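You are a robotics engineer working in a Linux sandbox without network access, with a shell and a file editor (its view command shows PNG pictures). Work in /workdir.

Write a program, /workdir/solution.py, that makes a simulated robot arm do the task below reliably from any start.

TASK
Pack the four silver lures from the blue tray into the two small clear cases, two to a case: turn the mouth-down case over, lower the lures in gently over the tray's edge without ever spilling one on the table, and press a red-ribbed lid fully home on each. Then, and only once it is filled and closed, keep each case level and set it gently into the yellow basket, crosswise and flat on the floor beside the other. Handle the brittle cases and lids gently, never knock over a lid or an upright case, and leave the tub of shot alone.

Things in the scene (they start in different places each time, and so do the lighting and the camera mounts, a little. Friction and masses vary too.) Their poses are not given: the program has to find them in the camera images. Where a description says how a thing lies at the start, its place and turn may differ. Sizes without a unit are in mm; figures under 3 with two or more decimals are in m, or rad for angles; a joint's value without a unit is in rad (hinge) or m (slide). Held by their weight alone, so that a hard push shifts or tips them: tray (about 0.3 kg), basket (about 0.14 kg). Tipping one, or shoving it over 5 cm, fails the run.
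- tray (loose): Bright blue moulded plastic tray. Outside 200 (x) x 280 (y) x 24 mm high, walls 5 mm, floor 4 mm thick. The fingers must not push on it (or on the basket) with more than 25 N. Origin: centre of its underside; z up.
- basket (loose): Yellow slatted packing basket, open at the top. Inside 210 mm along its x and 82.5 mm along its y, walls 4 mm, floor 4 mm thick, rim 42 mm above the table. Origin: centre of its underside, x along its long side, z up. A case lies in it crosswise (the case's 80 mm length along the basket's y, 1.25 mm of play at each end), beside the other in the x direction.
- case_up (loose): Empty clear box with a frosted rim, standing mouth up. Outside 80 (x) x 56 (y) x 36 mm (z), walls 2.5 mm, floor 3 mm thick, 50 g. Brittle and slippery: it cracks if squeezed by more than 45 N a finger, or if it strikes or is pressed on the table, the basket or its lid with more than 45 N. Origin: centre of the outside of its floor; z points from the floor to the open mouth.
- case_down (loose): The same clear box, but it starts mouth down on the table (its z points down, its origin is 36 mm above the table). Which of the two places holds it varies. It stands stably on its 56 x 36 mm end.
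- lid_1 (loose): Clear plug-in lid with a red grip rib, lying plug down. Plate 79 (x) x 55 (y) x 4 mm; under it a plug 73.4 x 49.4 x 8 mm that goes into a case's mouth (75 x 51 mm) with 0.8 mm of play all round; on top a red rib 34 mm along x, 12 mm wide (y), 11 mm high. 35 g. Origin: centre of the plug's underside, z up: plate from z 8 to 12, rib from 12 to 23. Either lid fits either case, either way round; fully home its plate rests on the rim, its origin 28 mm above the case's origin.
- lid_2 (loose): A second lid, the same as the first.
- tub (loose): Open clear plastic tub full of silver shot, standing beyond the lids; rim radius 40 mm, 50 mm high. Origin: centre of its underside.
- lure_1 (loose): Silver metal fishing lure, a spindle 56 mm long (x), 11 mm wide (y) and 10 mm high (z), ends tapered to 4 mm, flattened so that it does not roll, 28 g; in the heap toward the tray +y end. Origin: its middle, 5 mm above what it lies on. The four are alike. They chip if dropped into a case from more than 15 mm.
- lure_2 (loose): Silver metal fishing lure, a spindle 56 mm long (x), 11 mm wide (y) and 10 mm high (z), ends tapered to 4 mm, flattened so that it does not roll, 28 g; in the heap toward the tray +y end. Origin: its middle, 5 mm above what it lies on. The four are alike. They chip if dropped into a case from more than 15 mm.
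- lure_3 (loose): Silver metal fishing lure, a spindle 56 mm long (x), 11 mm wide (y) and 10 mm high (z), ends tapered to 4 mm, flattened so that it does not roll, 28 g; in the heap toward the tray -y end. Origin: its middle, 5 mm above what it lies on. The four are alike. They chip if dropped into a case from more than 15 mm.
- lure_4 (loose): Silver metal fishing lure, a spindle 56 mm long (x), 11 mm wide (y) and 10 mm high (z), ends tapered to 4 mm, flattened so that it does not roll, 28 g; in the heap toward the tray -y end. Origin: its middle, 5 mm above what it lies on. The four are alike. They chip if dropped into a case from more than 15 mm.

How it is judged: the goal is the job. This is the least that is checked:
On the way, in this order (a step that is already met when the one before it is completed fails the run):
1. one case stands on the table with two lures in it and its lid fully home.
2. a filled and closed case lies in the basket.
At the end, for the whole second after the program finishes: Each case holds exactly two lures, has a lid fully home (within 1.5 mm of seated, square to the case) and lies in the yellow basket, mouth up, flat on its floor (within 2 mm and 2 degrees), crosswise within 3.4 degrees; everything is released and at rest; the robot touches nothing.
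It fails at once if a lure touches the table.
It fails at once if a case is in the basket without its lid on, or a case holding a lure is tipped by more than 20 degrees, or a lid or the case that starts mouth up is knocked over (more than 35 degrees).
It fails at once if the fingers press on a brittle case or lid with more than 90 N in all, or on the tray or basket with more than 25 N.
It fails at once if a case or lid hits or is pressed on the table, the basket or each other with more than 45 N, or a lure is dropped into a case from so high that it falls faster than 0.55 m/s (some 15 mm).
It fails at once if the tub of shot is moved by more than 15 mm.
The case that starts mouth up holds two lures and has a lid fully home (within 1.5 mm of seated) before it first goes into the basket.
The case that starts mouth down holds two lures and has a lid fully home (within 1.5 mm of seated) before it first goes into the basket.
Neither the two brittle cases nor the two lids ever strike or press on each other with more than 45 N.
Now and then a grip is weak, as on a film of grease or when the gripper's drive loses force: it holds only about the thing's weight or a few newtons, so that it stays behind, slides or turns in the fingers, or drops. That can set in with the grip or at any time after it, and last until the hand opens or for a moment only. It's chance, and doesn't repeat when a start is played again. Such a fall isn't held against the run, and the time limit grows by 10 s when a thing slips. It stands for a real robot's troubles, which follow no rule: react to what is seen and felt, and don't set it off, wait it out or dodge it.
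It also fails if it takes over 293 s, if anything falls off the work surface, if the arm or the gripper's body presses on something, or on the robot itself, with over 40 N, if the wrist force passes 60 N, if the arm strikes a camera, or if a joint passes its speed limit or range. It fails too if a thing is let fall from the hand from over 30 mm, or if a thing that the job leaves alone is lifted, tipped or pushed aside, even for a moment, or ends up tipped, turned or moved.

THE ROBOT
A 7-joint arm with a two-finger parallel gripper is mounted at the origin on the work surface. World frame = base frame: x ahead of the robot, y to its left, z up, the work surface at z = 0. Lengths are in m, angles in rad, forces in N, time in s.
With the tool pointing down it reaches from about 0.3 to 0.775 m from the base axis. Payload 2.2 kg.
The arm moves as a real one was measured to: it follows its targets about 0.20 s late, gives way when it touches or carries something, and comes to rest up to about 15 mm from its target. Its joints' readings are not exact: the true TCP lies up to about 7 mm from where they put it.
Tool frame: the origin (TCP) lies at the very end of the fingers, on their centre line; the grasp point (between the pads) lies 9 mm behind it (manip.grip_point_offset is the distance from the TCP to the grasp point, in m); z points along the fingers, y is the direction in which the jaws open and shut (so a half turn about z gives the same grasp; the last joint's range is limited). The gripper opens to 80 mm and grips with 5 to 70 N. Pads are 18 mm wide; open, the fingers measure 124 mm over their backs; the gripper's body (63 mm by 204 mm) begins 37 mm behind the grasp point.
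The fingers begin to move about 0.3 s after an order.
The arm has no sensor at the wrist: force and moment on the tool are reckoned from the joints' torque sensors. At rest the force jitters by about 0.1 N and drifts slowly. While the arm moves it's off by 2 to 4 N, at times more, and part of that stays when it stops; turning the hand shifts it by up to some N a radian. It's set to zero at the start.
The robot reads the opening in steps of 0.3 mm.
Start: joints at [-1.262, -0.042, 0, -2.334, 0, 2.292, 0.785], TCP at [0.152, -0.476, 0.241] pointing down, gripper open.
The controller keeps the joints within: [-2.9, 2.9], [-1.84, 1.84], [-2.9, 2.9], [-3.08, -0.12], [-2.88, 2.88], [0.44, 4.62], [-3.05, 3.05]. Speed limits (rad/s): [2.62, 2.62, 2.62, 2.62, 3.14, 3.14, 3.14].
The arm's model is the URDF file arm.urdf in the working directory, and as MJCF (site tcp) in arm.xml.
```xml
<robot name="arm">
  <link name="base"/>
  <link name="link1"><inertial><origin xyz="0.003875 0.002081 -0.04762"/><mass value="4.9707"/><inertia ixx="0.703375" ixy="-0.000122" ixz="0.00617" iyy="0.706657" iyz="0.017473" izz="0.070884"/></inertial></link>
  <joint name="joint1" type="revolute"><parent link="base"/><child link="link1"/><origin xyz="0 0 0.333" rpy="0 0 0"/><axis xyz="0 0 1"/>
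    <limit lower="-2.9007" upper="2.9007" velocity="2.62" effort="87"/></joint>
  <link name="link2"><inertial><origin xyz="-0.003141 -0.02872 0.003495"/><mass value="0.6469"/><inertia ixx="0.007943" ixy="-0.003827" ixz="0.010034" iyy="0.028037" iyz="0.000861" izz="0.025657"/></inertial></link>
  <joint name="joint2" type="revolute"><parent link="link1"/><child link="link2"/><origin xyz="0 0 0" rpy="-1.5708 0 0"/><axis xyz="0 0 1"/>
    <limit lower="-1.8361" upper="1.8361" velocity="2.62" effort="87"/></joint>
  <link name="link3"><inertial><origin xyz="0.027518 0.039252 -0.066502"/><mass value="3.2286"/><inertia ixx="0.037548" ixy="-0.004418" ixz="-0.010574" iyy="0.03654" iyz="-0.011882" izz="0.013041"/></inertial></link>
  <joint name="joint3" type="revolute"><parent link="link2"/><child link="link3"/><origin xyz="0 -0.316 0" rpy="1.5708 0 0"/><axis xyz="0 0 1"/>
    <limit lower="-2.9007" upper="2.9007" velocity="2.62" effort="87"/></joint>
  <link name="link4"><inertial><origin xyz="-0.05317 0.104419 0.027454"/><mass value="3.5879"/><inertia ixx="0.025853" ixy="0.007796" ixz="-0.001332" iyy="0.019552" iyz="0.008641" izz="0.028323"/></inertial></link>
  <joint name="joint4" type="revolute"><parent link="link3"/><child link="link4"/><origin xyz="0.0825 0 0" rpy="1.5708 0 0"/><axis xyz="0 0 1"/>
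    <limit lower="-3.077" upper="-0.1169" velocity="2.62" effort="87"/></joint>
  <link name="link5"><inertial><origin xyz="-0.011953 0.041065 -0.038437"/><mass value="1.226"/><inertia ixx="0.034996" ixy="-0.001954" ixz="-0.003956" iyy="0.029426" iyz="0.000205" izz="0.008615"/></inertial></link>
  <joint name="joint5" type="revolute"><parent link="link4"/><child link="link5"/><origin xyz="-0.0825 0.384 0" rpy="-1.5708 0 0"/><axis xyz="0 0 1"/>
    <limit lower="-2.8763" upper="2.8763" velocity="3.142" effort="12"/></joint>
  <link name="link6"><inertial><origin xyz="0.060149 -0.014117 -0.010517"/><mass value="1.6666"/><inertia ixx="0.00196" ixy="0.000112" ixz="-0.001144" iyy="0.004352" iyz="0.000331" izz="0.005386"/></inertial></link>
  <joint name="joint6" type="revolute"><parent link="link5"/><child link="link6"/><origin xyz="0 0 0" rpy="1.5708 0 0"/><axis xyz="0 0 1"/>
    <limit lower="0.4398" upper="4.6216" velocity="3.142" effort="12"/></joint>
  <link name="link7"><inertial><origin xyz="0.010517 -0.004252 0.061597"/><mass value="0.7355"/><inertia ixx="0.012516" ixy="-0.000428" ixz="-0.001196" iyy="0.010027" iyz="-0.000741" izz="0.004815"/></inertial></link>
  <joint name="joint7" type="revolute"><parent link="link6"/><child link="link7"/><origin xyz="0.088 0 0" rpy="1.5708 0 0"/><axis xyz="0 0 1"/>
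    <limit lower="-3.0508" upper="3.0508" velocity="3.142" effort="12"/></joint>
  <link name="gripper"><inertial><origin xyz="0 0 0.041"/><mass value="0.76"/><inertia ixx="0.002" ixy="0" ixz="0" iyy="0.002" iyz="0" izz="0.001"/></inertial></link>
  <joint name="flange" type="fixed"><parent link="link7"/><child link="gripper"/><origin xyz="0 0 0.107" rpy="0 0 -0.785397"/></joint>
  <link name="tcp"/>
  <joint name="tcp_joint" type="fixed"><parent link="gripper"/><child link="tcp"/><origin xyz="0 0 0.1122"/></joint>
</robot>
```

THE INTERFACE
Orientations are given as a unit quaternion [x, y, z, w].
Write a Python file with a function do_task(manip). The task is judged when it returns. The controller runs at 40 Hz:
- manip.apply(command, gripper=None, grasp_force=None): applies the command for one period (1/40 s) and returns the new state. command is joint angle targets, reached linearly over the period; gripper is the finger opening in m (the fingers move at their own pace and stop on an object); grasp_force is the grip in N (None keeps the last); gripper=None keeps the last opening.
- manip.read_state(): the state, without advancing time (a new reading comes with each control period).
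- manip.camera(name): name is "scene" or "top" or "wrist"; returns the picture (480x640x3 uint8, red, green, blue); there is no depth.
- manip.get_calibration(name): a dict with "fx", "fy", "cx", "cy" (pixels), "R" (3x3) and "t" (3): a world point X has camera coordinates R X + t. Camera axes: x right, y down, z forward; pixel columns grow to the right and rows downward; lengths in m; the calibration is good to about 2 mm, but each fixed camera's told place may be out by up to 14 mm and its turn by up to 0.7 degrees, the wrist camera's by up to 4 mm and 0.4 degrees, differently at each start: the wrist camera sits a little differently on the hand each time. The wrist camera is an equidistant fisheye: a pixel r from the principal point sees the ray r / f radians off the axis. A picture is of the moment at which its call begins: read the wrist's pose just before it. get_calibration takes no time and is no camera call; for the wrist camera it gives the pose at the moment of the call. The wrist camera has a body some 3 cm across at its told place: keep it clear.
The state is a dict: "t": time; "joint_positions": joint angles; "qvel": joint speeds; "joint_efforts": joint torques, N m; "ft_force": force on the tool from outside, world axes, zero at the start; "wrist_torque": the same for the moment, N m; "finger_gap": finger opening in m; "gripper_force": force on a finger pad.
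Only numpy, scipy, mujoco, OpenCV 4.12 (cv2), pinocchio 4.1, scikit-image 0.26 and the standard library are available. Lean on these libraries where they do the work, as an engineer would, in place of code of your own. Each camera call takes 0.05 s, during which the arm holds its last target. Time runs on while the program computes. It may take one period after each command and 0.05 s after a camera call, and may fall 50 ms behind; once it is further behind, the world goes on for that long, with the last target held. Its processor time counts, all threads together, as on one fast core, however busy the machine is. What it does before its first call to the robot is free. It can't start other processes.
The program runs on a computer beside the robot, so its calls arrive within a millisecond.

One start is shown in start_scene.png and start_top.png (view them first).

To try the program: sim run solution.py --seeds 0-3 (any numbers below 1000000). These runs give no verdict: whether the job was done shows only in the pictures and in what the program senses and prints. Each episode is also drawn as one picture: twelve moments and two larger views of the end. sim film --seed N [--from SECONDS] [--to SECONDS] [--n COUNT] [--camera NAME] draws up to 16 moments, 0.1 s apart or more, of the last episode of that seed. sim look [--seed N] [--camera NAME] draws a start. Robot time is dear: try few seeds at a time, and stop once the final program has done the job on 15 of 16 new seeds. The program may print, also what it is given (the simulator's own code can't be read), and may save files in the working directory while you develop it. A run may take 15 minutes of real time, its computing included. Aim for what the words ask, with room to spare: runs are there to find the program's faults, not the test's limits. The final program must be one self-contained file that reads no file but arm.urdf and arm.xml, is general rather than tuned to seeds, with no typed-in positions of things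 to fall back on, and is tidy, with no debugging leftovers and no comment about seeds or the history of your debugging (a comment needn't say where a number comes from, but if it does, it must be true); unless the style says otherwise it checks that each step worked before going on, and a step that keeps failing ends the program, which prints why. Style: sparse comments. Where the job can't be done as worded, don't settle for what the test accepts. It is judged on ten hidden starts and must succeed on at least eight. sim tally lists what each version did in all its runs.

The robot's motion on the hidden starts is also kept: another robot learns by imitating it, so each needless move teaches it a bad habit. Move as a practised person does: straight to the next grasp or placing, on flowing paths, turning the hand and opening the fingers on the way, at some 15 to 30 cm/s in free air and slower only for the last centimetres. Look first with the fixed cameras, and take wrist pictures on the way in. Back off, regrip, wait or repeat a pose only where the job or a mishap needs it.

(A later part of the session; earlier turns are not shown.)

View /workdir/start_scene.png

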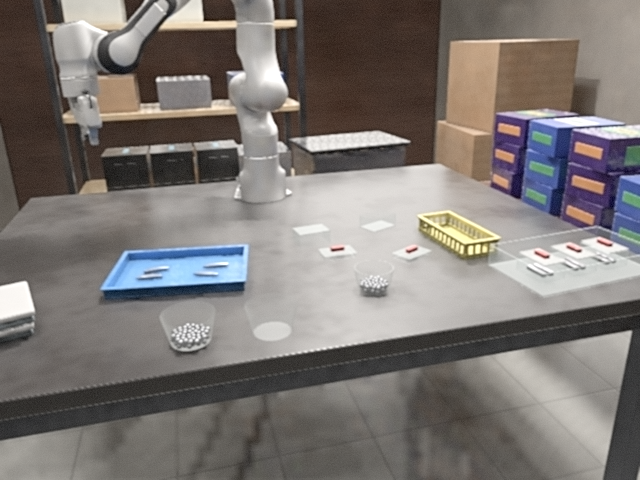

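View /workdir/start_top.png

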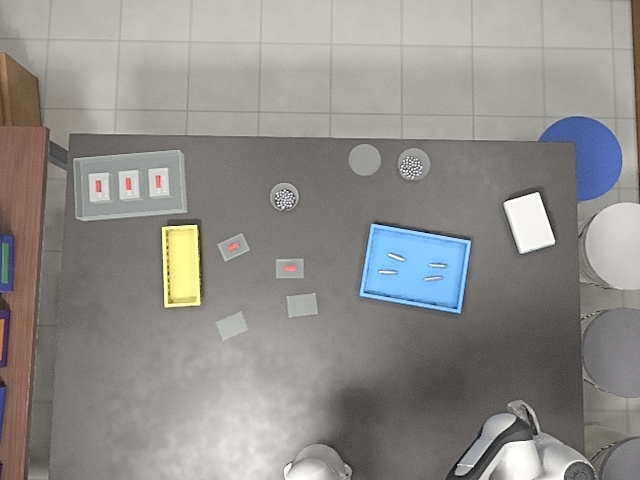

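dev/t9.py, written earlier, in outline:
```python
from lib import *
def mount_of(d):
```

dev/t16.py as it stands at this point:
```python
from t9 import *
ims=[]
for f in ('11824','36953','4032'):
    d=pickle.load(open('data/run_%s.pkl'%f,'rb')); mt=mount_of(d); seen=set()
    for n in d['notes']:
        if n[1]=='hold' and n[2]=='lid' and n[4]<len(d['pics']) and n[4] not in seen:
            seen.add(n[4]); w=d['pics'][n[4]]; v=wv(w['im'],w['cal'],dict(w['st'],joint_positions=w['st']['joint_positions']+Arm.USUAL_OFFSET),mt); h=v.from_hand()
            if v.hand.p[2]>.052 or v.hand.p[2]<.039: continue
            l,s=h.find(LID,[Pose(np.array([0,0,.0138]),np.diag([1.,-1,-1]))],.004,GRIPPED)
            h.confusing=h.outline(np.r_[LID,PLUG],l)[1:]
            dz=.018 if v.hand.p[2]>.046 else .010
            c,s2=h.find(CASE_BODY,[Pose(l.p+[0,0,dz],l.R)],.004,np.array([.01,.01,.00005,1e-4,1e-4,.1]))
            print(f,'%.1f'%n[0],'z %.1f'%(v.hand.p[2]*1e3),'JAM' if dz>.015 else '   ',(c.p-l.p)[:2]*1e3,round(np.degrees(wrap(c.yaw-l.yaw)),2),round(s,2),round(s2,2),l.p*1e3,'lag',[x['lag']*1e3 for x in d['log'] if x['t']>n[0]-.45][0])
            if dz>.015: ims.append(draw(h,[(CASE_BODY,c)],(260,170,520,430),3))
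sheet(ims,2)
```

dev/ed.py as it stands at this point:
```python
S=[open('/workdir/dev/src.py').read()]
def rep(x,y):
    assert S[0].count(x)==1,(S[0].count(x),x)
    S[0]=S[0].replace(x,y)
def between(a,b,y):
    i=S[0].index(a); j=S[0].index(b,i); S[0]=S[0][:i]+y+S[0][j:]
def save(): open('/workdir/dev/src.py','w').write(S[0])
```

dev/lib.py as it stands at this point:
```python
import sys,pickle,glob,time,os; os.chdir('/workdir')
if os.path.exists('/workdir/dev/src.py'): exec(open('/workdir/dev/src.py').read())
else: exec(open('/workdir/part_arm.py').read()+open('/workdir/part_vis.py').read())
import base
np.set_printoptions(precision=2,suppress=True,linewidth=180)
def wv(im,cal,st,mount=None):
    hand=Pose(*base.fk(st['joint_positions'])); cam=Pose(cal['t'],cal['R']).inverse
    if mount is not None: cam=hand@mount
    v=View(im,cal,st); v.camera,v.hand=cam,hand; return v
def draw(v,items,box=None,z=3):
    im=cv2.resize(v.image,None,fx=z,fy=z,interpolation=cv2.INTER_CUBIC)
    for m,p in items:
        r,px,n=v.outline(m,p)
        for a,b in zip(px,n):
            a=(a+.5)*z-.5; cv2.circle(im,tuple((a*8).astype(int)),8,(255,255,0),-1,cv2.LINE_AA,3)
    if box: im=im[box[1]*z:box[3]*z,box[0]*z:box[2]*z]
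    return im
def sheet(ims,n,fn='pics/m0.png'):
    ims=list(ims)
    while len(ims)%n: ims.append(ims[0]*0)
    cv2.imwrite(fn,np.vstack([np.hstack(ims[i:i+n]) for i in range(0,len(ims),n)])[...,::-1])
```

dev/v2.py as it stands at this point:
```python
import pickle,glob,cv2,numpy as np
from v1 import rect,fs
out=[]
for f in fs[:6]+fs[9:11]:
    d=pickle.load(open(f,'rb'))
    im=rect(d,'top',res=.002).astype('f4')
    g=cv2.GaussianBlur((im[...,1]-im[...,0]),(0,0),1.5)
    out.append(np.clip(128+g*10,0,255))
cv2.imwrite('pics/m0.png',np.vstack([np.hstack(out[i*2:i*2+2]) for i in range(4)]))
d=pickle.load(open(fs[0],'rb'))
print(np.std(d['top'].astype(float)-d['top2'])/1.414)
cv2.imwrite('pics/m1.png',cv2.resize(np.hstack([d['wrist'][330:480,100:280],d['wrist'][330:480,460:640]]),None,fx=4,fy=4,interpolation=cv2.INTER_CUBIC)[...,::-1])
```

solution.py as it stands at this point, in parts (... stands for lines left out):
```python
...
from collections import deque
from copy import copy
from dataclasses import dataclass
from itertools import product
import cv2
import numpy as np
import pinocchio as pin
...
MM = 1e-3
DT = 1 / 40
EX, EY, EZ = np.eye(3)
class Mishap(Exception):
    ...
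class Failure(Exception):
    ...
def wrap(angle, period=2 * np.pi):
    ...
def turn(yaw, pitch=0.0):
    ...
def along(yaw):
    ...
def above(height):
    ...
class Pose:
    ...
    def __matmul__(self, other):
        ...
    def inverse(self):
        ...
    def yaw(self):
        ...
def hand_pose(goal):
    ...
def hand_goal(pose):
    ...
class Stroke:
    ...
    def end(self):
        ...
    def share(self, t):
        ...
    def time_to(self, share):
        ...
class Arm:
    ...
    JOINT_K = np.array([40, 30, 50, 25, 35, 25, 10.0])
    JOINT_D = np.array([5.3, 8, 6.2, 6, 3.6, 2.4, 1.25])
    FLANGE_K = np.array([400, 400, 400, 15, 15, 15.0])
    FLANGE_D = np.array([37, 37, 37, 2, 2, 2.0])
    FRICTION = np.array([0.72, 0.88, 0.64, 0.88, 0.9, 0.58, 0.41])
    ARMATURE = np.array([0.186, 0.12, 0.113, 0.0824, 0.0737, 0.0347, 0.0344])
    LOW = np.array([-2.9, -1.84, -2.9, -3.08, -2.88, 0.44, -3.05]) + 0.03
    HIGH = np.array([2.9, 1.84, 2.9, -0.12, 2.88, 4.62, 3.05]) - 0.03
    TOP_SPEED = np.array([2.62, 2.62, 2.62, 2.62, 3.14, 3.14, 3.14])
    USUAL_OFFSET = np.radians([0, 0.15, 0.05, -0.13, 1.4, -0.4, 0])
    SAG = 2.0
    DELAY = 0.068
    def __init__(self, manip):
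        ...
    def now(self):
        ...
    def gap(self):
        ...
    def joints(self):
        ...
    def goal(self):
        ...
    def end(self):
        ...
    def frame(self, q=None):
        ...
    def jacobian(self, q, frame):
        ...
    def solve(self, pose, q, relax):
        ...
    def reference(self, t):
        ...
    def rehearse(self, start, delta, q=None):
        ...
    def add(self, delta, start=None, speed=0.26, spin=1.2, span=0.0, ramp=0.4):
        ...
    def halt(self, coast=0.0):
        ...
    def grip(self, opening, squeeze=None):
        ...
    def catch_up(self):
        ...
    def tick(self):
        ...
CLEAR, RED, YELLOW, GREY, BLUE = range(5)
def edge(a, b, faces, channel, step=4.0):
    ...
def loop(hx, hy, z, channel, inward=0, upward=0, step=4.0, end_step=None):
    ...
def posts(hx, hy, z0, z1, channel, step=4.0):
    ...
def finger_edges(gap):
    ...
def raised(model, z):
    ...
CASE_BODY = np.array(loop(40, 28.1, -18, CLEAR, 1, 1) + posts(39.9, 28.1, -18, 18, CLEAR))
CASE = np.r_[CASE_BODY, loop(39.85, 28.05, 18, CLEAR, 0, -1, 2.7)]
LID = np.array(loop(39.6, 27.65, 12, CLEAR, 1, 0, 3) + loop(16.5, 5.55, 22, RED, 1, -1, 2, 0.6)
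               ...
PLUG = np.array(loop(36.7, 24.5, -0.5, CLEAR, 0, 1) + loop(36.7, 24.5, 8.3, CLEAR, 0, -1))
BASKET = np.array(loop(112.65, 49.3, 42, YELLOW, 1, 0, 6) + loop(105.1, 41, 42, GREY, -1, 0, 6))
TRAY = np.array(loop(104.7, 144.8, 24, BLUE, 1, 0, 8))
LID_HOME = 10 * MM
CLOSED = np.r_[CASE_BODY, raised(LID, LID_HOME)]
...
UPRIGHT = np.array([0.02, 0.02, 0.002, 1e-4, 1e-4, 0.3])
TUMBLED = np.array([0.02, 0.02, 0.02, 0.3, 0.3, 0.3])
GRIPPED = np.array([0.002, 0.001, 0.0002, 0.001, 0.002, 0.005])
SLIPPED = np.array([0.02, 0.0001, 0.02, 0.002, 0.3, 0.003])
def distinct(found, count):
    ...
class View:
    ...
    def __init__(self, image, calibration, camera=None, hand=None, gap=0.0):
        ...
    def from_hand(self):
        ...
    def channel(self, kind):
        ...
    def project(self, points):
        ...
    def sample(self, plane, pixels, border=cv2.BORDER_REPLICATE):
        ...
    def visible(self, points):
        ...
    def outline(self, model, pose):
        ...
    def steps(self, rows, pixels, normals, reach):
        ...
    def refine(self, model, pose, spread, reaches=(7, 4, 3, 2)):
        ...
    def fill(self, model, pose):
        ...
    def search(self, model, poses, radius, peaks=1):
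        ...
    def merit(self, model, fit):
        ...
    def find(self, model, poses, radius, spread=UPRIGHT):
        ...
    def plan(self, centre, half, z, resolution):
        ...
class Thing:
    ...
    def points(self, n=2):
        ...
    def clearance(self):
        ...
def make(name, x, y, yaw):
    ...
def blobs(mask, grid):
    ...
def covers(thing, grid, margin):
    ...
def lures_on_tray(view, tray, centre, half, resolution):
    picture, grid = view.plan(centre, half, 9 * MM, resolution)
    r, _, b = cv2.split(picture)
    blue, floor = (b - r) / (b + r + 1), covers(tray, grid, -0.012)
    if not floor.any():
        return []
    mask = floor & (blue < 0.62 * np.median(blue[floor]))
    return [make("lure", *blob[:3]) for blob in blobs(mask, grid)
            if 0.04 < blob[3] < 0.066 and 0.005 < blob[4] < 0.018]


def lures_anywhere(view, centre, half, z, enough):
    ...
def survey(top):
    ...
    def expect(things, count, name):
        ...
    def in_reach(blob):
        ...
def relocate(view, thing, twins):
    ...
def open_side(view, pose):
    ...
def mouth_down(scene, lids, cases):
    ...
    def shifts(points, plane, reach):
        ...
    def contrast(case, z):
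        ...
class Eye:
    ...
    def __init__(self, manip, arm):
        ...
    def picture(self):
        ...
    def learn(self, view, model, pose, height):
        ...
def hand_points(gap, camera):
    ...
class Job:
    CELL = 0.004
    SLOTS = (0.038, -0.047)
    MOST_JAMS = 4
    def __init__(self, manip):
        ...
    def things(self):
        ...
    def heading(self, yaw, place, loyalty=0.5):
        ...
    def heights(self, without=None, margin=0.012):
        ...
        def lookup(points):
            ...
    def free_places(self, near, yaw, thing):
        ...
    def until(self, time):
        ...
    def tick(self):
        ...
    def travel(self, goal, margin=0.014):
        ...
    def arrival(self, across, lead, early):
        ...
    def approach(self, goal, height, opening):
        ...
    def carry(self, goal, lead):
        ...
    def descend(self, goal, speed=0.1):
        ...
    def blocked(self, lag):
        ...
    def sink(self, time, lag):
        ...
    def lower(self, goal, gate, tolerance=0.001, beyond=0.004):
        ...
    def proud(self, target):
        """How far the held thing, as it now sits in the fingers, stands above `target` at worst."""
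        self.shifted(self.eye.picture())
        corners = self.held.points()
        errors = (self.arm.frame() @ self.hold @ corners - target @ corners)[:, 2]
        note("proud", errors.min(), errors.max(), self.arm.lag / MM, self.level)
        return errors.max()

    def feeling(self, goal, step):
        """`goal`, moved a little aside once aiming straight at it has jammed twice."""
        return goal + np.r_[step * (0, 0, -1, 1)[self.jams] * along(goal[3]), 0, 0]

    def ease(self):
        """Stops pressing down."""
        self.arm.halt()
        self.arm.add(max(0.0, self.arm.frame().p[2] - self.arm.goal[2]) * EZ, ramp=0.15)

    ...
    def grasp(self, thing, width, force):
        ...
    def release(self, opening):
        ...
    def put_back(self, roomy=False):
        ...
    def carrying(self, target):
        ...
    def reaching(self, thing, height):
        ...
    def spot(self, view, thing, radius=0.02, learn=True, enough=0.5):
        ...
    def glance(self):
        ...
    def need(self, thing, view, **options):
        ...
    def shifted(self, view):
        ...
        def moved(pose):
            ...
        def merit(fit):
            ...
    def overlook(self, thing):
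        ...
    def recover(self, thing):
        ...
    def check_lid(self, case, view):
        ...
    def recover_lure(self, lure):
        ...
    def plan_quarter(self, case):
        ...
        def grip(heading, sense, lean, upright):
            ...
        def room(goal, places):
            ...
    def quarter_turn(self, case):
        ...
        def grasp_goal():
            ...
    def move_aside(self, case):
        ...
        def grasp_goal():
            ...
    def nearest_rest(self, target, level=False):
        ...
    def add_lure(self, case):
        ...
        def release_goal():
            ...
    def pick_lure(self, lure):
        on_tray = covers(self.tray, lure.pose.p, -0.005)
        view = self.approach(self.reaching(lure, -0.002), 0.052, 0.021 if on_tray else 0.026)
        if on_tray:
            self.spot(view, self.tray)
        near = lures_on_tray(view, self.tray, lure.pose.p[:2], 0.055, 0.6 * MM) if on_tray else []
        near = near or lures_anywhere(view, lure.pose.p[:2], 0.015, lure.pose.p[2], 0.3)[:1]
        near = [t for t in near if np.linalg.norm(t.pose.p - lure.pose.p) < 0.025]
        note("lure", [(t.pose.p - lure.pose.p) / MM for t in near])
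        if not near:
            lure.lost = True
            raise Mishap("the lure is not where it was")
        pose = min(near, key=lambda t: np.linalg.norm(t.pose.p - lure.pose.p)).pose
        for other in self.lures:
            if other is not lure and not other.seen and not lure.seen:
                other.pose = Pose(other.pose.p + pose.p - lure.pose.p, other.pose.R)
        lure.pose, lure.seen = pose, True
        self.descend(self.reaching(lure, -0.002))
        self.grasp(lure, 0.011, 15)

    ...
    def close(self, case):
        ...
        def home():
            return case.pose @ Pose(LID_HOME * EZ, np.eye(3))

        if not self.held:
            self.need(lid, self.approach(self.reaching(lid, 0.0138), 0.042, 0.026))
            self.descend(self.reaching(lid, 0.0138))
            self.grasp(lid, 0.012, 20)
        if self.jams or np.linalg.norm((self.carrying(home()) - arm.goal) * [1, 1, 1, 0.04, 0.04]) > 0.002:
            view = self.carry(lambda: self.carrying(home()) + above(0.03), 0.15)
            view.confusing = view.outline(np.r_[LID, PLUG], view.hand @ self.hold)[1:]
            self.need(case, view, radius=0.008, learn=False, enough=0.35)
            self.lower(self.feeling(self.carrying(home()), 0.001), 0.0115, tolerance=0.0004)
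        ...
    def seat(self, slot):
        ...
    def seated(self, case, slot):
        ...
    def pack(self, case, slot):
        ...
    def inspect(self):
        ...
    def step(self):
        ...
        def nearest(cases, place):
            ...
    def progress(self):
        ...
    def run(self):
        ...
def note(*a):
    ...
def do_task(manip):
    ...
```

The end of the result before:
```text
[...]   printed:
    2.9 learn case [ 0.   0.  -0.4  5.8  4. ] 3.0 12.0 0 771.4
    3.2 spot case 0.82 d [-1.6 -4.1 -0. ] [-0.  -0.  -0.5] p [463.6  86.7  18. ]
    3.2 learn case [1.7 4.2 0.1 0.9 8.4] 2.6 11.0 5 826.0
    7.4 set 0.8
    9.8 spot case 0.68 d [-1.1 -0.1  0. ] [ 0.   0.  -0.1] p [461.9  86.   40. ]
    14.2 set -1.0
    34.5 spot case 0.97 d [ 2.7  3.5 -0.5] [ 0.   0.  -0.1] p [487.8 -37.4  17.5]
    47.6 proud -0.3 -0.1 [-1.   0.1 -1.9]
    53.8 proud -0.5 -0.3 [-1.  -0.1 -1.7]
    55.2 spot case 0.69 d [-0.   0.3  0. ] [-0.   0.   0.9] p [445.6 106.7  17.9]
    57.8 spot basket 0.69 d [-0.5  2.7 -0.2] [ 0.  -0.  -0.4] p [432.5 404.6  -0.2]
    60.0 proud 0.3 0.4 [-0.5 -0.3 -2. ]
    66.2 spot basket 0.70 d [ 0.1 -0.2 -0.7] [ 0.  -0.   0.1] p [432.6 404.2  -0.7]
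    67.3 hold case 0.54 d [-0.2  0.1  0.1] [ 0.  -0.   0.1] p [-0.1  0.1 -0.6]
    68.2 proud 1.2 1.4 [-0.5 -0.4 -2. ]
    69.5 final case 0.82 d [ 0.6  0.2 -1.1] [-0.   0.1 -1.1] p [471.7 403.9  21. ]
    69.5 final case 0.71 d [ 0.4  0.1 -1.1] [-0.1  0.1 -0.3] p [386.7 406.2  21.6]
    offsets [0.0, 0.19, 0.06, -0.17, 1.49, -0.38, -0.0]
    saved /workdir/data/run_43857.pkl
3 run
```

```bash
cd /workdir/dev; cat > t16.py <<'E'
from t9 import *
ims=[]
for f in sorted(glob.glob('data/run_*.pkl'),key=os.path.getmtime)[-11:]:
    d=pickle.load(open(f,'rb')); mt=mount_of(d); seen=set(); last=None
    for n in d['notes']:
        if n[1]=='hold' and n[2]=='lid' and n[4]<len(d['pics']) and n[4] not in seen:
            seen.add(n[4]); w=d['pics'][n[4]]; v=wv(w['im'],w['cal'],dict(w['st'],joint_positions=w['st']['joint_positions']+Arm.USUAL_OFFSET),mt); h=v.from_hand()
            if v.hand.p[2]>.052 or v.hand.p[2]<.039 or abs(w['st']['qvel']).max()>.03: continue
            l,s=max([h.refine(LID,Pose(np.array([x,0,.0138]),np.diag([1.,-1,-1])),GRIPPED,(4,3,2)) for x in (-.001,0,.001)],key=lambda f:f[1])
            h.confusing=h.outline(np.r_[LID,PLUG],l)[1:]
            dz=.018 if v.hand.p[2]>.046 else .010
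            c,s2=h.find(CASE_BODY,[Pose(l.p+[0,0,dz],l.R)],.004,np.array([.01,.01,.00005,1e-4,1e-4,.1]))
            L=[x for x in d['log'] if x['t']<n[0] and 'pos' in x]; pre=[x for x in L if x['pos'][2]>.0508][-1]
            Rh=v.hand.R
            print(f[9:14],'%.1f'%n[0],'JAM' if dz>.015 else '   ',(c.p-l.p)[:2]*1e3,round(np.degrees(wrap(c.yaw-l.yaw)),2),round(s,2),round(s2,2),'l',l.p[:2]*1e3,round(np.degrees(l.yaw),2),'pre err',((pre['pos']-pre['ref'][:3])@Rh)[:2]*1e3,'now',((L[-1]['pos']-L[-1]['ref'][:3])@Rh)[:2]*1e3, 'yawerr',np.degrees(wrap(hand_goal(Pose(*base.fk(pre['joint_positions']+Arm.USUAL_OFFSET)))[3]-pre['ref'][3])).round(2))
            if dz>.015: ims.append(draw(h,[(CASE_BODY,c)],(260,170,520,430),3))
sheet(ims[-4:],2)
E
python3 t16.py
```

```text
26658 54.0     [ 0.07 -0.56] -0.44 0.75 1.0 l [-0.44  0.5 ] -179.98 pre err [ 0.16 -0.07] now [-0.29  0.48] yawerr 0.3
26658 60.6     [-0.64 -0.41] 0.82 0.94 1.0 l [-0.02  0.03] -179.99 pre err [-0.01  0.01] now [0.48 0.51] yawerr 0.33
29549 44.1     [ 0.08 -0.41] -0.06 0.92 1.0 l [-0.1  -0.39] -179.99 pre err [-0.06  0.15] now [-0.35  0.9 ] yawerr 0.1
29549 49.6 JAM [-0.4  -0.82] 0.0 0.88 1.0 l [-0.04 -0.03] 179.98 pre err [0.41 0.17] now [0.06 1.09] yawerr 0.13
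29549 51.5     [-0.14 -0.27] 0.1 0.91 1.0 l [ 0.08 -0.17] -179.99 pre err [ 0.09 -0.1 ] now [-0.12  0.99] yawerr 0.17
36953 44.7     [ 0.36 -0.37] -0.2 0.81 1.0 l [-0.11 -0.25] -179.98 pre err [-0.01 -0.26] now [-0.14  0.86] yawerr 0.03
36953 50.4     [-0.49 -0.34] 0.28 0.85 1.0 l [-0.28 -0.27] -179.98 pre err [ 0.09 -0.23] now [0.32 0.9 ] yawerr 0.05
11824 45.9     [-0.45 -0.78] 0.62 0.81 1.0 l [ 0.3  -0.15] -179.97 pre err [-0.01  0.1 ] now [0.18 0.65] yawerr 0.19
11824 52.3     [ 0.07 -0.47] -0.25 0.91 1.0 l [-0.3  -0.09] -179.99 pre err [-0.23  0.  ] now [-0.27  0.69] yawerr 0.21
4032. 45.7     [-0.08 -0.37] -0.57 0.76 0.9 l [-0.42  0.12] 180.0 pre err [ 0.11 -0.05] now [-0.16  0.66] yawerr 0.44
4032. 50.6 JAM [-0.95 -0.95] 0.1 0.94 0.84 l [-0.34  0.12] 179.99 pre err [ 0.13 -0.04] now [0.35 1.  ] yawerr 0.4
4032. 52.8     [-0.27 -0.33] 0.22 0.9 0.87 l [-0.25  0.04] 179.98 pre err [0.07 0.1 ] now [0.18 0.64] yawerr 0.45
7331. 45.8     [-0.39 -0.15] 0.09 0.92 1.0 l [-0.04 -0.22] -179.99 pre err [0.17 0.06] now [0.3  0.73] yawerr -0.09
7331. 51.9     [-0.07 -0.69] 0.2 0.76 1.0 l [-0.32 -0.23] 179.98 pre err [0.01 0.15] now [0.13 0.7 ] yawerr -0.01
37716 46.3     [-0.   -0.49] 0.11 0.92 1.0 l [-0.28 -0.13] 179.99 pre err [-0.21 -0.05] now [-0.16  0.91] yawerr 0.21
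37716 52.2     [-0.21 -0.71] 0.13 0.71 1.0 l [-0.4   0.11] 179.98 pre err [-0.06 -0.09] now [-0.03  1.01] yawerr 0.15
24593 44.7     [-0.07 -0.72] -0.04 0.92 1.0 l [-0.28  0.  ] 179.98 pre err [-0.14 -0.03] now [0.1 1.1] yawerr -0.14
24593 50.5     [ 1.36 -1.08] -0.26 0.76 1.0 l [-2.34  0.71] -179.99 pre err [0.06 0.12] now [0.39 0.53] yawerr -0.18
34430 41.7     [-0.19 -0.31] -0.22 0.82 1.0 l [ 0.21 -0.01] 179.99 pre err [0.1  0.06] now [-0.08  0.5 ] yawerr -0.13
34430 47.0 JAM [-0.19 -0.86] -0.51 0.91 1.0 l [-0.12  0.34] -179.99 pre err [-0.03  0.06] now [0.08 0.87] yawerr -0.2
34430 48.5 JAM [-0.07 -0.87] -0.37 0.89 1.0 l [-0.11  0.33] -179.99 pre err [-0.06 -0.25] now [0.09 0.93] yawerr -0.21
34430 50.3     [ 0.84 -0.75] -0.32 0.66 1.0 l [-0.01  0.38] -179.98 pre err [-0.04 -0.25] now [0.1  0.77] yawerr -0.2
43857 47.6     [-0.45 -0.53] 0.77 0.83 0.91 l [ 0.23 -0.46] 179.95 pre err [-0.17 -0.19] now [-0.21  1.04] yawerr 0.03
43857 53.8     [-0.38 -0.24] -0.13 0.88 1.0 l [-0.12 -0.4 ] 179.98 pre err [-0.16  0.09] now [0.29 1.04] yawerr 0.07
25672 46.6     [-0.2  -0.42] -0.03 1.0 1.0 l [-0.56 -0.15] 179.99 pre err [ 0.03 -0.04] now [0.03 0.93] yawerr 0.32
25672 53.1 JAM [-0.74 -0.67] -0.56 0.99 1.0 l [-0.72 -0.05] -179.99 pre err [0.21 0.11] now [0.31 0.92] yawerr 0.28
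25672 55.3     [-0.39 -0.4 ] 0.15 1.0 1.0 l [-0.63 -0.17] -179.97 pre err [-0.09  0.1 ] now [0.23 0.61] yawerr 0.24
```

```bash
cd /workdir/dev; python3 - <<'E'
from ed import *
rep('''    def feeling(self, goal, step):
        """`goal`, moved a little aside once aiming straight at it has jammed twice."""
        return goal + np.r_[step * (0, 0, -1, 1)[self.jams] * along(goal[3]), 0, 0]
''','''    def feeling(self, goal, step, bias=0.0):
        """`goal`, moved a little to and fro once the first aim has jammed twice."""
        return goal + np.r_[(bias + step * (0, 0, -1, 1)[self.jams]) * along(goal[3]), 0, 0]
''')
rep("self.feeling(self.carrying(home()), 0.001), 0.0115","self.feeling(self.carrying(home()), 0.0008, bias=-0.0004), 0.0115")
save()
E
cat > inj2.py <<'E'
exec(open('/workdir/dev/inj.py').read())
_pq=Job.plan_quarter; N=[0]
def pq(s,c):
    N[0]+=1
    return (None,None) if N[0]==1 else _pq(s,c)
Job.plan_quarter=pq
E
cd ..; echo "[('case','dt>.6 and N[0]==3'),('closed','dt>.35 and db>.15')]" > dev/inj.txt; sim run dev/inj2.py --seeds 30 | cut -c1-170 | head -70
```

```text
seed 30: ran (50.33 s, 5.18 s of it while the program computed)
  peaks (forces smoothed over 0.04 s; joint_speed as a share of its limit): {'wrist_N': 7.14, 'joint_speed': 0.63}
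  printed:
    3.2 spot case 0.90 d [14.1  6.1 -0. ] [0.  0.  0.3] p [469.9  47.7  18. ]
    3.2 learn case [ 0.   0.   0.1  0.4 -2. ] 3.0 12.0 0 901.6
    9.5 recover case 0.91 d [0.4 0.7 0.3] [-179.9   -0.6   -0.3] p [431.5   8.3  18.2]
    9.5 mouth [ 79.4  19.2 205.5] [3.2 4.1]
    14.4 hold case 0.48 d [0.  0.2 0. ] [-0.  0.  0.] p [13.2  0.1  8.8]
    14.6 slid case 0.52 d [-0.4  0.1  1.3] [-0.   0.6  0. ] p [12.7  0.  10.2]
    15.7 set -0.7
    18.1 spot case 1.00 d [ 0.8 -3.   0. ] [ 0.  -0.   0.1] p [433.1   2.7  40. ]
    19.5 INJECT ('case', 'dt>.6 and N[0]==3')
    20.1 hold case 0.04 d [-0.1  0.4  0. ] [0. 0. 0.] p [-16.8   0.3   7. ]
    20.2 s: the case slipped out of the fingers
    22.2 recover case 0.83 d [  0.   18.3 -22.9] [-44.3  -5.6  12.8] p [433.3  16.8  18. ]
    21.0 s: cannot tell which way up the case is
    23.8 recover case 0.78 d [-0.1 -0.1  0. ] [-0.   0.  -0.1] p [433.3  16.8  18. ]
    23.8 mouth [ 79.9  19.8 207. ] [5.3 0.8]
    25.2 streaks [(0.64, array([ 545., -206.,    9.]))]
    25.2 lure [array([-1.,  7.,  0.])]
    28.5 spot case 0.83 d [ 1.9  6.5 -1.3] [0.  0.  0.4] p [490.1 199.8  16.7]
    28.5 learn case [  0.    0.    1.6 -17.6 -17.9] 1.1 11.1 10 834.4
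    32.6 streaks [(0.63, array([ 591., -218.,    9.]))]
    40.3 lure []
    40.3 s: the lure is not where it was
    41.2 streaks [(0.73, array([ 554., -344.,    7.])), (0.7, array([ 596., -336.,    7.]))]
    41.6 lure []
    41.5 s: the lure is not where it was
    42.5 streaks [(0.72, array([ 553., -344.,    7.])), (0.71, array([ 596., -335.,    7.]))]
    42.8 lure []
    42.7 s: the lure is not where it was
    43.9 streaks [(0.73, array([ 554., -344.,    7.])), (0.71, array([ 596., -335.,    7.]))]
    44.2 lure []
    44.1 s: the lure is not where it was
    45.2 streaks [(0.72, array([ 553., -344.,    7.])), (0.7, array([ 596., -336.,    7.]))]
    45.5 lure []
    45.5 s: the lure is not where it was
    46.5 streaks [(0.73, array([ 554., -344.,    7.])), (0.71, array([ 596., -335.,    7.]))]
    46.8 lure []
    46.7 s: the lure is not where it was
    47.7 streaks [(0.72, array([ 554., -344.,    7.])), (0.71, array([ 596., -335.,    7.]))]
    48.0 lure []
    48.0 s: the lure is not where it was
    49.0 streaks [(0.72, array([ 554., -344.,    7.])), (0.7, array([ 596., -336.,    7.]))]
    Stopped: the same step keeps failing: the lure is not where it was
    offsets [-0.0, 0.17, 0.07, -0.13, 1.09, -0.27, -0.0]
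    saved /workdir/data/run_23978.pkl
seed 30 drawn, picture: /workdir/pics/film_50_30.png
1 run
```

```bash
cd /workdir; python3 - <<'E'
import pickle,cv2,numpy as np
ims=[]
d=pickle.load(open('data/run_23978.pkl','rb'))
for t in (0,8,22.5,25.2,32.6,40.2,41.1,41.5,42.7):
        i=int(np.argmin([abs(p['st']['t']-t) for p in d['pics']])); im=d['pics'][i]['im'].copy(); s='%.1f '%d['pics'][i]['st']['t']
        for n in d['notes']:
            if n[4]==i:
                s+='%s %.2f '%(n[2],n[3])
                for a in n[5]: cv2.circle(im,tuple((a*8).astype(int)),8,(255,255,0) if n[1]=='spot' else (255,0,255),-1,cv2.LINE_AA,3)
        cv2.putText(im,s,(3,14),0,.5,(0,255,0)); ims.append(im)
cv2.imwrite('pics/m0.png',np.vstack([np.hstack(ims[i:i+3]) for i in range(0,9,3)])[...,::-1])
E
```

View /workdir/pics/m0.png

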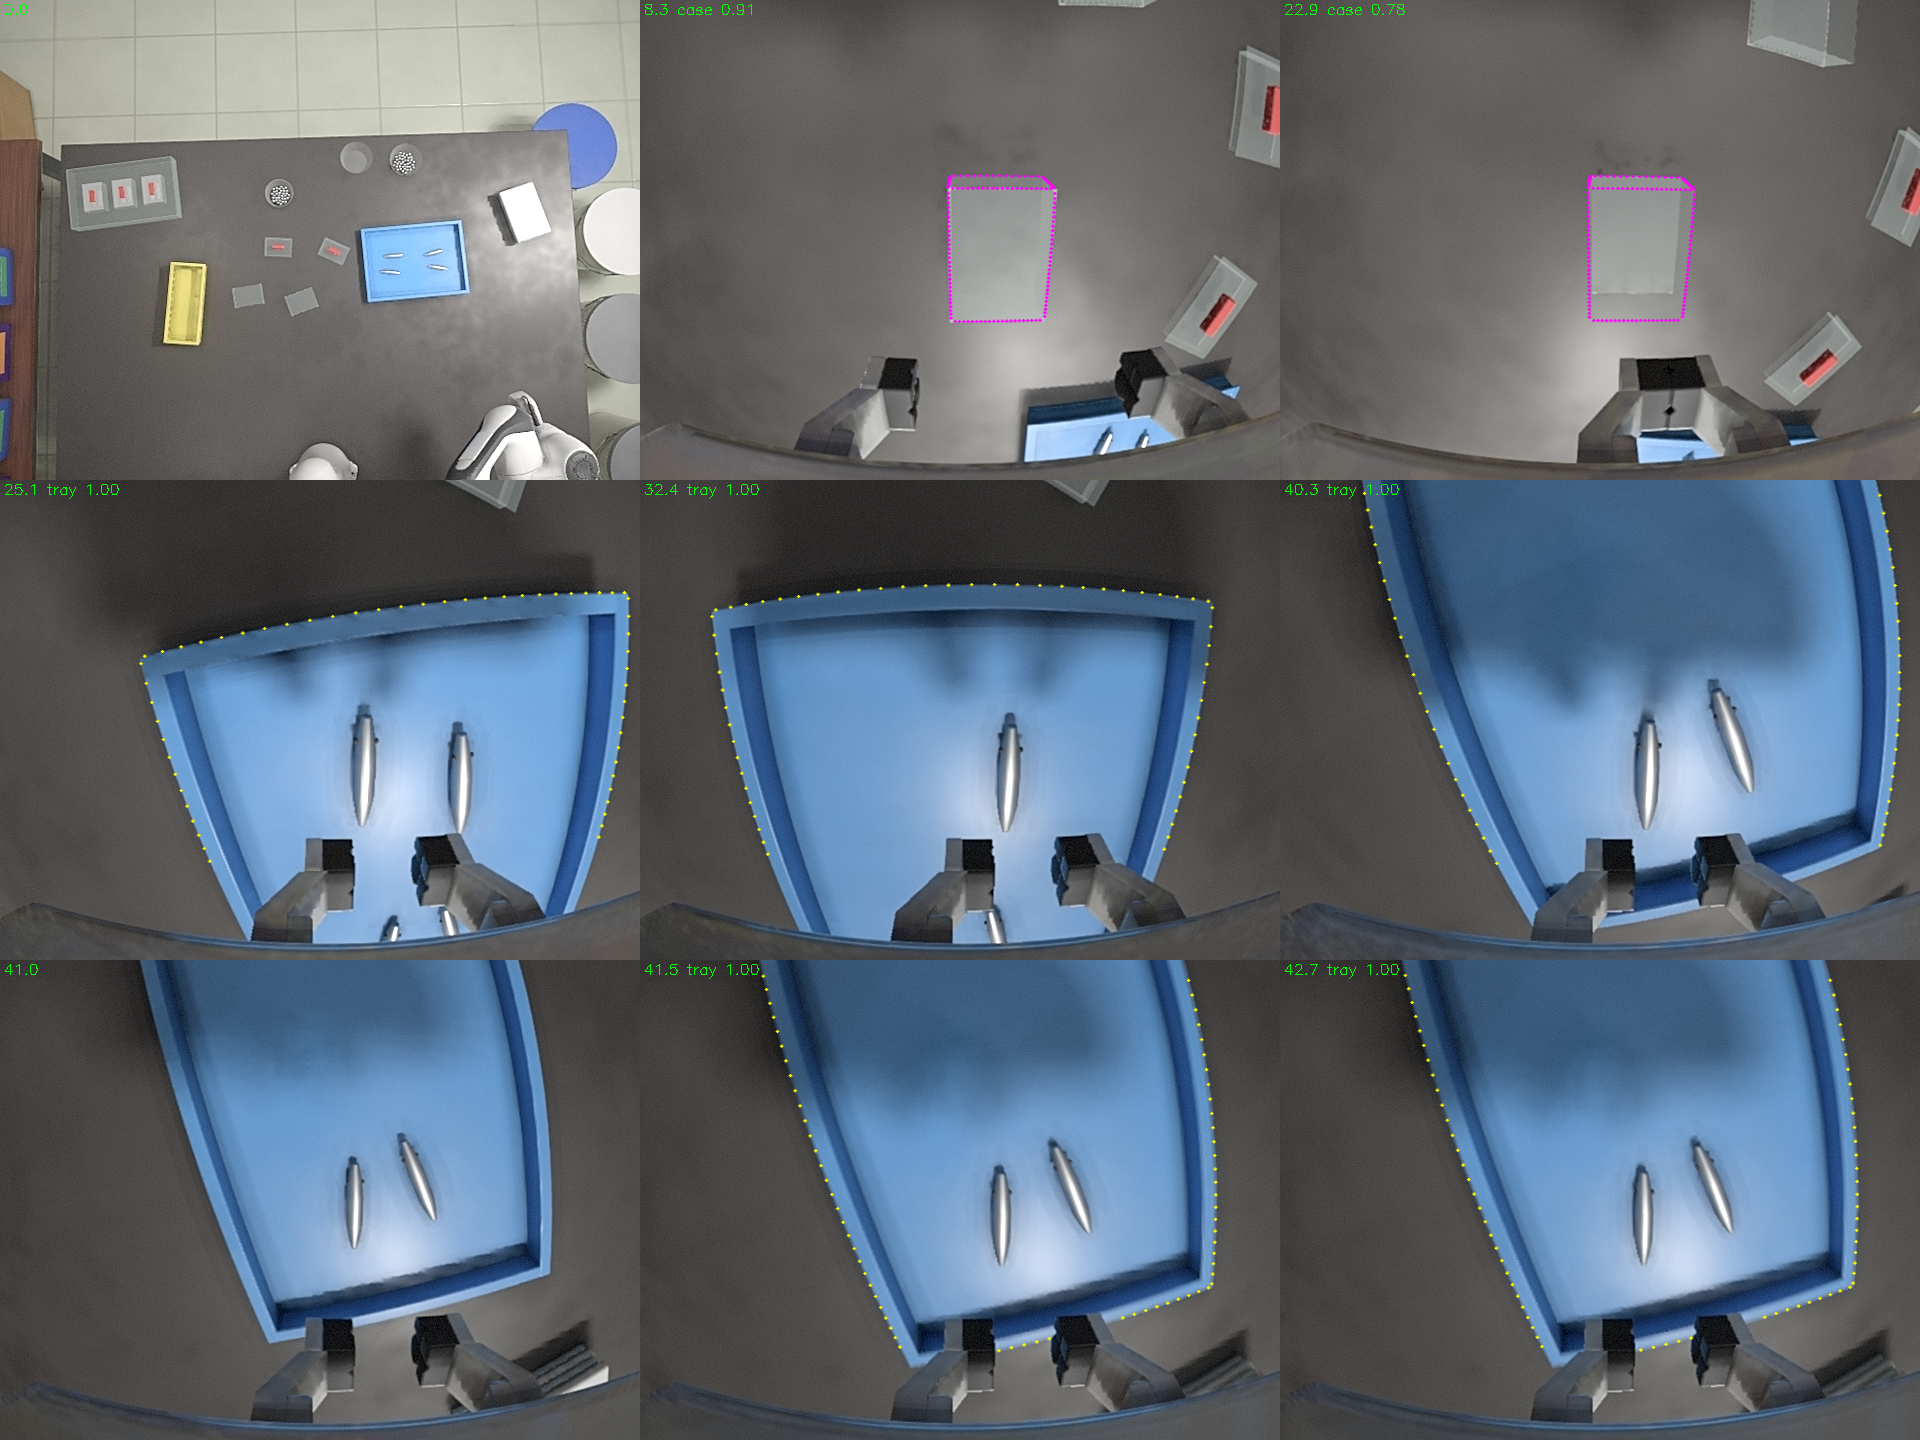

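```bash
cd /workdir/dev; python3 - <<'E'
from ed import *
between("    blue, floor = (b - r)","    return [make(\"lure\", *blob","""    blue = (b - r) / (b + r + 1)
    reach = round(0.009 / resolution) * 2 + 1
    around = cv2.morphologyEx(cv2.blur(blue, (3, 3)), cv2.MORPH_CLOSE, np.ones((reach, reach)))
    mask = covers(tray, grid, -0.012) & (blue < 0.6 * around) & (around > 0.04)
""")
rep("""        near = near or lures_anywhere(view, lure.pose.p[:2], 0.015, lure.pose.p[2], 0.3)[:1]
        near = [t for t in near if np.linalg.norm(t.pose.p - lure.pose.p) < 0.025]
""","""        near = ([t for t in near if np.linalg.norm(t.pose.p - lure.pose.p) < 0.022]
                or lures_anywhere(view, lure.pose.p[:2], 0.018, lure.pose.p[2], 0.3)[:1])
""")
save()
E
cat > t18.py <<'E'
from t9 import *
def old(view, tray, centre, half, resolution):
    picture, grid = view.plan(centre, half, 9 * MM, resolution)
    r, _, b = cv2.split(picture)
    blue, floor = (b - r) / (b + r + 1), covers(tray, grid, -0.012)
    mask = floor & (blue < 0.62 * np.median(blue[floor]))
    return [make("lure", *blob[:3]) for blob in blobs(mask, grid) if 0.04 < blob[3] < 0.066 and 0.005 < blob[4] < 0.018]
def cmp(a,b): 
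    if not a or not b: return 'MISS %d %d'%(len(a),len(b))
    return '%.1f/%.1f'%(np.linalg.norm(a[0].pose.p-b[0].pose.p)*1e3,np.degrees(wrap(a[0].pose.yaw-b[0].pose.yaw,np.pi)))
for f in sorted(glob.glob('data/s_*')):
    d=pickle.load(open(f,'rb')); print(len(survey(View(d['top'],d['top_cal']))[4]),end=' ')
print()
for f in sorted(glob.glob('data/run_*.pkl')):
    d=pickle.load(open(f,'rb')); mt=mount_of(d); tray,bk,lids,cases,lures,cl=survey(View(d['pics'][0]['im'],d['pics'][0]['cal'])); out=[]
    for n in d['notes']:
        if n[1]=='spot' and n[2]=='tray' and n[0]>10 and n[4]<len(d['pics']):
            w=d['pics'][n[4]]; v=wv(w['im'],w['cal'],dict(w['st'],joint_positions=w['st']['joint_positions']+Arm.USUAL_OFFSET),mt)
            c=min(lures,key=lambda t:np.linalg.norm((t.pose.p-v.hand.p)[:2])).pose.p
            sel=lambda L:sorted([t for t in L if np.linalg.norm(t.pose.p-c)<.028],key=lambda t:np.linalg.norm(t.pose.p-c))
            a=sel(lures_on_tray(v,tray,c[:2],.065,.6*MM)); out.append(cmp(a,sel(old(v,tray,c[:2],.065,.6*MM)))+'|'+(cmp(a,lures_anywhere(v,a[0].pose.p[:2],.018,.009,.3)) if a else ''))
    print(f[9:14],out[:5])
E
python3 t18.py
```

```text
4 4 4 4 4 4 
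Traceback (most recent call last):
  File "/workdir/dev/t18.py", line 12, in <module>
    d=pickle.load(open(f,'rb')); print(len(survey(View(d['top'],d['top_cal']))[4]),end=' ')
                                           ~~~~~~^^^^^^^^^^^^^^^^^^^^^^^^^^^^^
  File "<string>", line 637, in survey
  File "<string>", line 604, in expect
lib.Failure: saw 1 of the lures in the top picture instead of 4
```

```bash
cd /workdir/dev; cat > t19.py <<'E'
from t9 import *
import lib
ims=[]; keep={}
def spy(view,tray,centre,half,res):
    picture, grid = view.plan(centre, half, 9 * MM, res)
    r, _, b = cv2.split(picture); blue = (b - r) / (b + r + 1); reach = round(0.009 / res) * 2 + 1
    around = cv2.morphologyEx(cv2.blur(blue, (3, 3)), cv2.MORPH_CLOSE, np.ones((reach, reach)))
    m=covers(tray, grid, -0.012); ratio=blue/around
    print([(round(b[3]*1e3),round(b[4]*1e3)) for b in blobs(m&(ratio<.6),grid)],[(round(b[3]*1e3),round(b[4]*1e3)) for b in blobs(m&(ratio<.7),grid)],[(round(b[3]*1e3),round(b[4]*1e3)) for b in blobs(m&(blue<.62*np.median(blue[m])),grid)])
    return [0]*4
lib.lures_on_tray=spy
for f in sorted(glob.glob('data/s_*')):
    d=pickle.load(open(f,'rb')); survey(View(d['top'],d['top_cal']))
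for f in sorted(glob.glob('data/run_*.pkl')):
    d=pickle.load(open(f,'rb')); survey(View(d['pics'][0]['im'],d['pics'][0]['cal']))
E
python3 t19.py
```

```text
[(43, 8), (41, 5), (44, 8), (42, 7)] [(47, 9), (45, 7), (47, 10), (46, 9)] [(45, 9), (44, 7), (44, 8), (41, 7)]
[(45, 8), (40, 8), (49, 8), (47, 9)] [(48, 10), (47, 10), (51, 10), (51, 10)] [(47, 10), (45, 10), (51, 10), (50, 11)]
[(41, 7), (47, 6), (41, 7), (44, 7)] [(48, 8), (51, 8), (51, 9), (49, 9)] [(48, 8), (49, 8), (49, 9), (47, 9)]
[(44, 8), (47, 8), (42, 7), (42, 7)] [(50, 10), (49, 10), (46, 9), (45, 8)] [(46, 9), (47, 9), (43, 8), (45, 8)]
[(48, 11), (51, 10), (49, 10), (49, 10)] [(49, 11), (53, 12), (50, 11), (52, 12)] [(49, 11), (52, 11), (49, 11), (50, 11)]
[(48, 10), (52, 10), (47, 9), (46, 10)] [(51, 12), (55, 12), (52, 11), (49, 11)] [(51, 12), (54, 12), (49, 11), (49, 11)]
[(42, 6), (38, 8), (40, 8), (39, 6)] [(7, 4), (47, 8), (42, 9), (46, 10), (44, 7)] [(6, 4), (46, 9), (42, 9), (45, 10), (43, 7)]
[(51, 8), (50, 9), (42, 9), (49, 10)] [(54, 10), (53, 11), (52, 11), (48, 11)] [(52, 10), (52, 10), (50, 11), (44, 10)]
[(53, 9), (47, 8), (48, 10), (52, 10)] [(56, 10), (50, 10), (50, 11), (54, 11)] [(53, 10), (48, 9), (49, 10), (53, 11)]
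[(48, 8), (40, 6), (41, 7), (38, 6)] [(50, 9), (45, 8), (44, 9), (43, 8)] [(49, 9), (42, 8), (44, 9), (41, 8)]
[(41, 7), (45, 8), (45, 6), (41, 8)] [(50, 9), (49, 10), (49, 8), (47, 9)] [(48, 9), (47, 10), (48, 9), (46, 10)]
[(56, 12), (51, 11), (49, 12), (55, 13)] [(58, 13), (56, 12), (57, 14), (52, 13)] [(56, 14), (53, 12), (51, 12), (56, 14)]
[(49, 10), (50, 8), (47, 9), (49, 9)] [(52, 12), (53, 10), (51, 10), (52, 11)] [(50, 12), (52, 10), (50, 10), (50, 10)]
[(51, 8), (50, 9), (42, 9), (49, 10)] [(54, 10), (53, 11), (52, 11), (48, 11)] [(52, 10), (52, 10), (50, 11), (44, 10)]
[(41, 7), (47, 6), (41, 7), (44, 7)] [(48, 8), (51, 8), (51, 9), (49, 9)] [(48, 8), (49, 8), (49, 9), (47, 9)]
[(53, 9), (47, 8), (48, 10), (52, 10)] [(56, 10), (50, 10), (50, 11), (54, 11)] [(53, 10), (48, 9), (49, 10), (53, 11)]
[(51, 8), (46, 8), (45, 9), (50, 9)] [(54, 9), (51, 9), (49, 10), (52, 10)] [(50, 8), (48, 9), (51, 11), (53, 12)]
[(51, 9), (50, 8), (46, 10), (45, 9)] [(53, 10), (52, 9), (50, 11), (49, 10)] [(51, 10), (51, 9), (49, 11), (48, 10)]
[(44, 9), (51, 9), (41, 9), (40, 8)] [(48, 11), (54, 10), (45, 11), (45, 10)] [(46, 11), (53, 10), (43, 11), (43, 9)]
[(42, 6), (38, 8), (40, 8), (39, 6)] [(7, 4), (47, 8), (42, 9), (46, 10), (44, 7)] [(6, 4), (46, 9), (42, 9), (45, 10), (43, 7)]
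[(48, 11), (51, 10), (49, 10), (49, 10)] [(49, 11), (53, 12), (50, 11), (52, 12)] [(49, 11), (52, 11), (49, 11), (50, 11)]
[(42, 7), (45, 8), (38, 7), (38, 6)] [(47, 8), (48, 9), (47, 8), (44, 8)] [(45, 8), (47, 9), (44, 8), (43, 8)]
[(52, 11), (53, 9), (51, 11), (55, 9)] [(54, 12), (56, 10), (54, 12), (57, 10)] [(53, 12), (53, 10), (53, 11), (56, 10)]
[(50, 9), (48, 9), (50, 8), (49, 9)] [(53, 11), (51, 11), (53, 10), (53, 11)] [(51, 10), (50, 11), (52, 9), (50, 10)]
[(46, 7), (44, 7), (43, 8), (40, 7)] [(47, 9), (51, 8), (47, 9), (50, 9)] [(47, 9), (50, 9), (46, 9), (48, 9)]
[(50, 10), (52, 10), (50, 9), (51, 10)] [(52, 11), (54, 11), (52, 11), (54, 11)] [(50, 10), (53, 11), (51, 10), (53, 10)]
[(45, 8), (43, 8), (43, 8), (44, 8)] [(51, 10), (51, 9), (50, 10), (52, 10)] [(50, 10), (49, 9), (47, 10), (50, 10)]
[(45, 8), (40, 8), (49, 8), (47, 9)] [(48, 10), (47, 10), (51, 10), (51, 10)] [(47, 10), (45, 10), (51, 10), (50, 11)]
[(43, 8), (41, 5), (44, 8), (42, 7)] [(47, 9), (45, 7), (47, 10), (46, 9)] [(45, 9), (44, 7), (44, 8), (41, 7)]
[(53, 12), (53, 11), (48, 11), (50, 11)] [(56, 13), (55, 12), (51, 12), (52, 12)] [(55, 13), (54, 11), (51, 11), (52, 12)]
[(48, 10), (52, 10), (47, 9), (46, 10)] [(51, 12), (55, 12), (52, 11), (49, 11)] [(51, 12), (54, 12), (49, 11), (49, 11)]
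/workdir/dev/t19.py:8: RuntimeWarning: invalid value encountered in divide
  m=covers(tray, grid, -0.012); ratio=blue/around
/workdir/dev/t19.py:8: RuntimeWarning: divide by zero encountered in divide
  m=covers(tray, grid, -0.012); ratio=blue/around
```

```bash
cd /workdir/dev; python3 - <<'E'
from ed import *
rep("(blue < 0.6 * around)","(blue < 0.7 * around)")
rep("if 0.04 < blob[3] < 0.066 and 0.005 < blob[4] < 0.018]","if 0.033 < blob[3] < 0.066 and 0.004 < blob[4] < 0.018]")
save()
E
python3 t18.py; cat grab.py
```

```text
4 4 4 4 4 4 4 4 4 4 4 4 
11824 ['0.2/0.2|2.0/-2.7', '0.2/0.1|2.2/-1.9', '0.1/0.0|1.4/-2.1', '0.2/0.0|2.2/-4.0']
12088 ['0.9/0.1|2.2/-7.2', '0.3/0.1|5.0/-3.9', '0.3/0.2|2.8/-4.0', '0.4/0.0|3.6/-1.3']
12805 ['0.3/-0.1|2.2/-9.4', '0.4/0.1|1.4/-5.5', '0.3/-0.0|2.2/-5.5', '2.4/-2.8|4.0/-9.0']
15213 ['0.2/-0.0|3.2/-3.9', '0.2/-0.1|3.6/-2.1', '0.0/-0.0|2.2/-3.6', '0.2/-0.2|3.6/-3.2']
23978 ['MISS 1 0|4.5/-5.9', 'MISS 0 0|', 'MISS 2 0|7.2/-4.9', 'MISS 1 0|3.2/2.0', 'MISS 1 0|3.6/2.0']
24593 ['0.4/0.0|MISS 1 0', '0.2/0.5|3.6/-5.9', '0.4/0.0|4.5/-3.6', '0.0/-0.1|3.6/-4.7']
25672 ['0.3/-0.1|2.0/3.3', '0.1/-0.0|2.2/-1.9', '0.5/0.0|1.0/1.8', '0.3/0.1|0.0/-0.6']
26658 ['0.3/0.1|1.0/1.7', '0.3/0.1|1.0/1.0', '0.3/0.0|1.4/-0.6', '0.5/-0.0|0.0/-0.8']
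28391 ['0.4/0.2|1.4/0.7', '0.3/-0.1|3.0/3.7', '0.3/0.1|1.4/5.7', '0.2/-0.0|8.1/-11.4']
29549 ['0.3/-0.1|1.4/-0.9', '0.1/0.0|5.0/-8.8', '0.4/-0.3|1.4/-3.0', '0.2/0.0|1.0/-2.8']
34430 ['0.3/-0.1|4.2/-5.1', '0.4/0.6|7.1/1.7', '2.7/-0.5|10.8/5.4', '0.4/-0.0|4.2/-3.4']
36953 ['0.3/0.1|MISS 1 0', '0.2/0.2|2.2/0.4', '0.2/0.1|2.2/-1.5', '0.2/-0.0|4.0/-4.9']
37716 ['0.3/-0.0|2.0/-5.7', '0.1/0.1|2.2/-5.1', '0.3/-0.0|2.2/-3.5', '0.1/-0.2|1.4/-3.3']
4032. ['0.2/-0.1|4.1/-9.4', '0.1/0.2|5.4/-9.3', '0.4/0.1|6.4/-13.8', '0.2/-0.0|4.1/-7.6']
43857 ['0.2/-0.1|1.0/-4.0', '0.3/0.2|2.0/-4.7', '0.1/0.1|1.0/-4.3', '0.1/0.0|1.0/-0.2']
5039. ['0.2/0.1|0.0/-2.0', '0.2/0.0|3.0/-6.6', '0.3/-0.1|4.1/-6.2', '0.3/0.1|2.2/-4.9']
50764 ['MISS 0 0|', 'MISS 0 0|', 'MISS 0 0|', 'MISS 0 0|']
7331. ['0.2/-0.1|7.2/5.3', '1.8/0.1|3.0/-17.2', '0.6/0.3|4.5/-11.1', '0.4/0.3|3.6/-8.0']
7898. ['0.1/-0.0|3.0/-9.2', '0.4/-0.1|4.1/-12.8', 'MISS 0 0|', '0.1/-0.1|6.4/-6.9', 'MISS 0 0|']
import numpy as np, pickle, time, os
def do_task(manip):
    d={'state':manip.read_state()}
    for n in ('top','scene','wrist'):
        d[n+'_cal']=manip.get_calibration(n); d[n]=manip.camera(n)
    d['top2']=manip.camera('top');d['scene2']=manip.camera('scene')
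    f='/workdir/data/s_%d.pkl'%time.time_ns()
    pickle.dump(d,open(f,'wb'))
    print(f, os.getcwd(), manip.grip_point_offset, [a for a in dir(manip) if a[0]!='_'])
    print(d['state']); print(d['top_cal'],d['scene_cal'],d['wrist_cal'])
```

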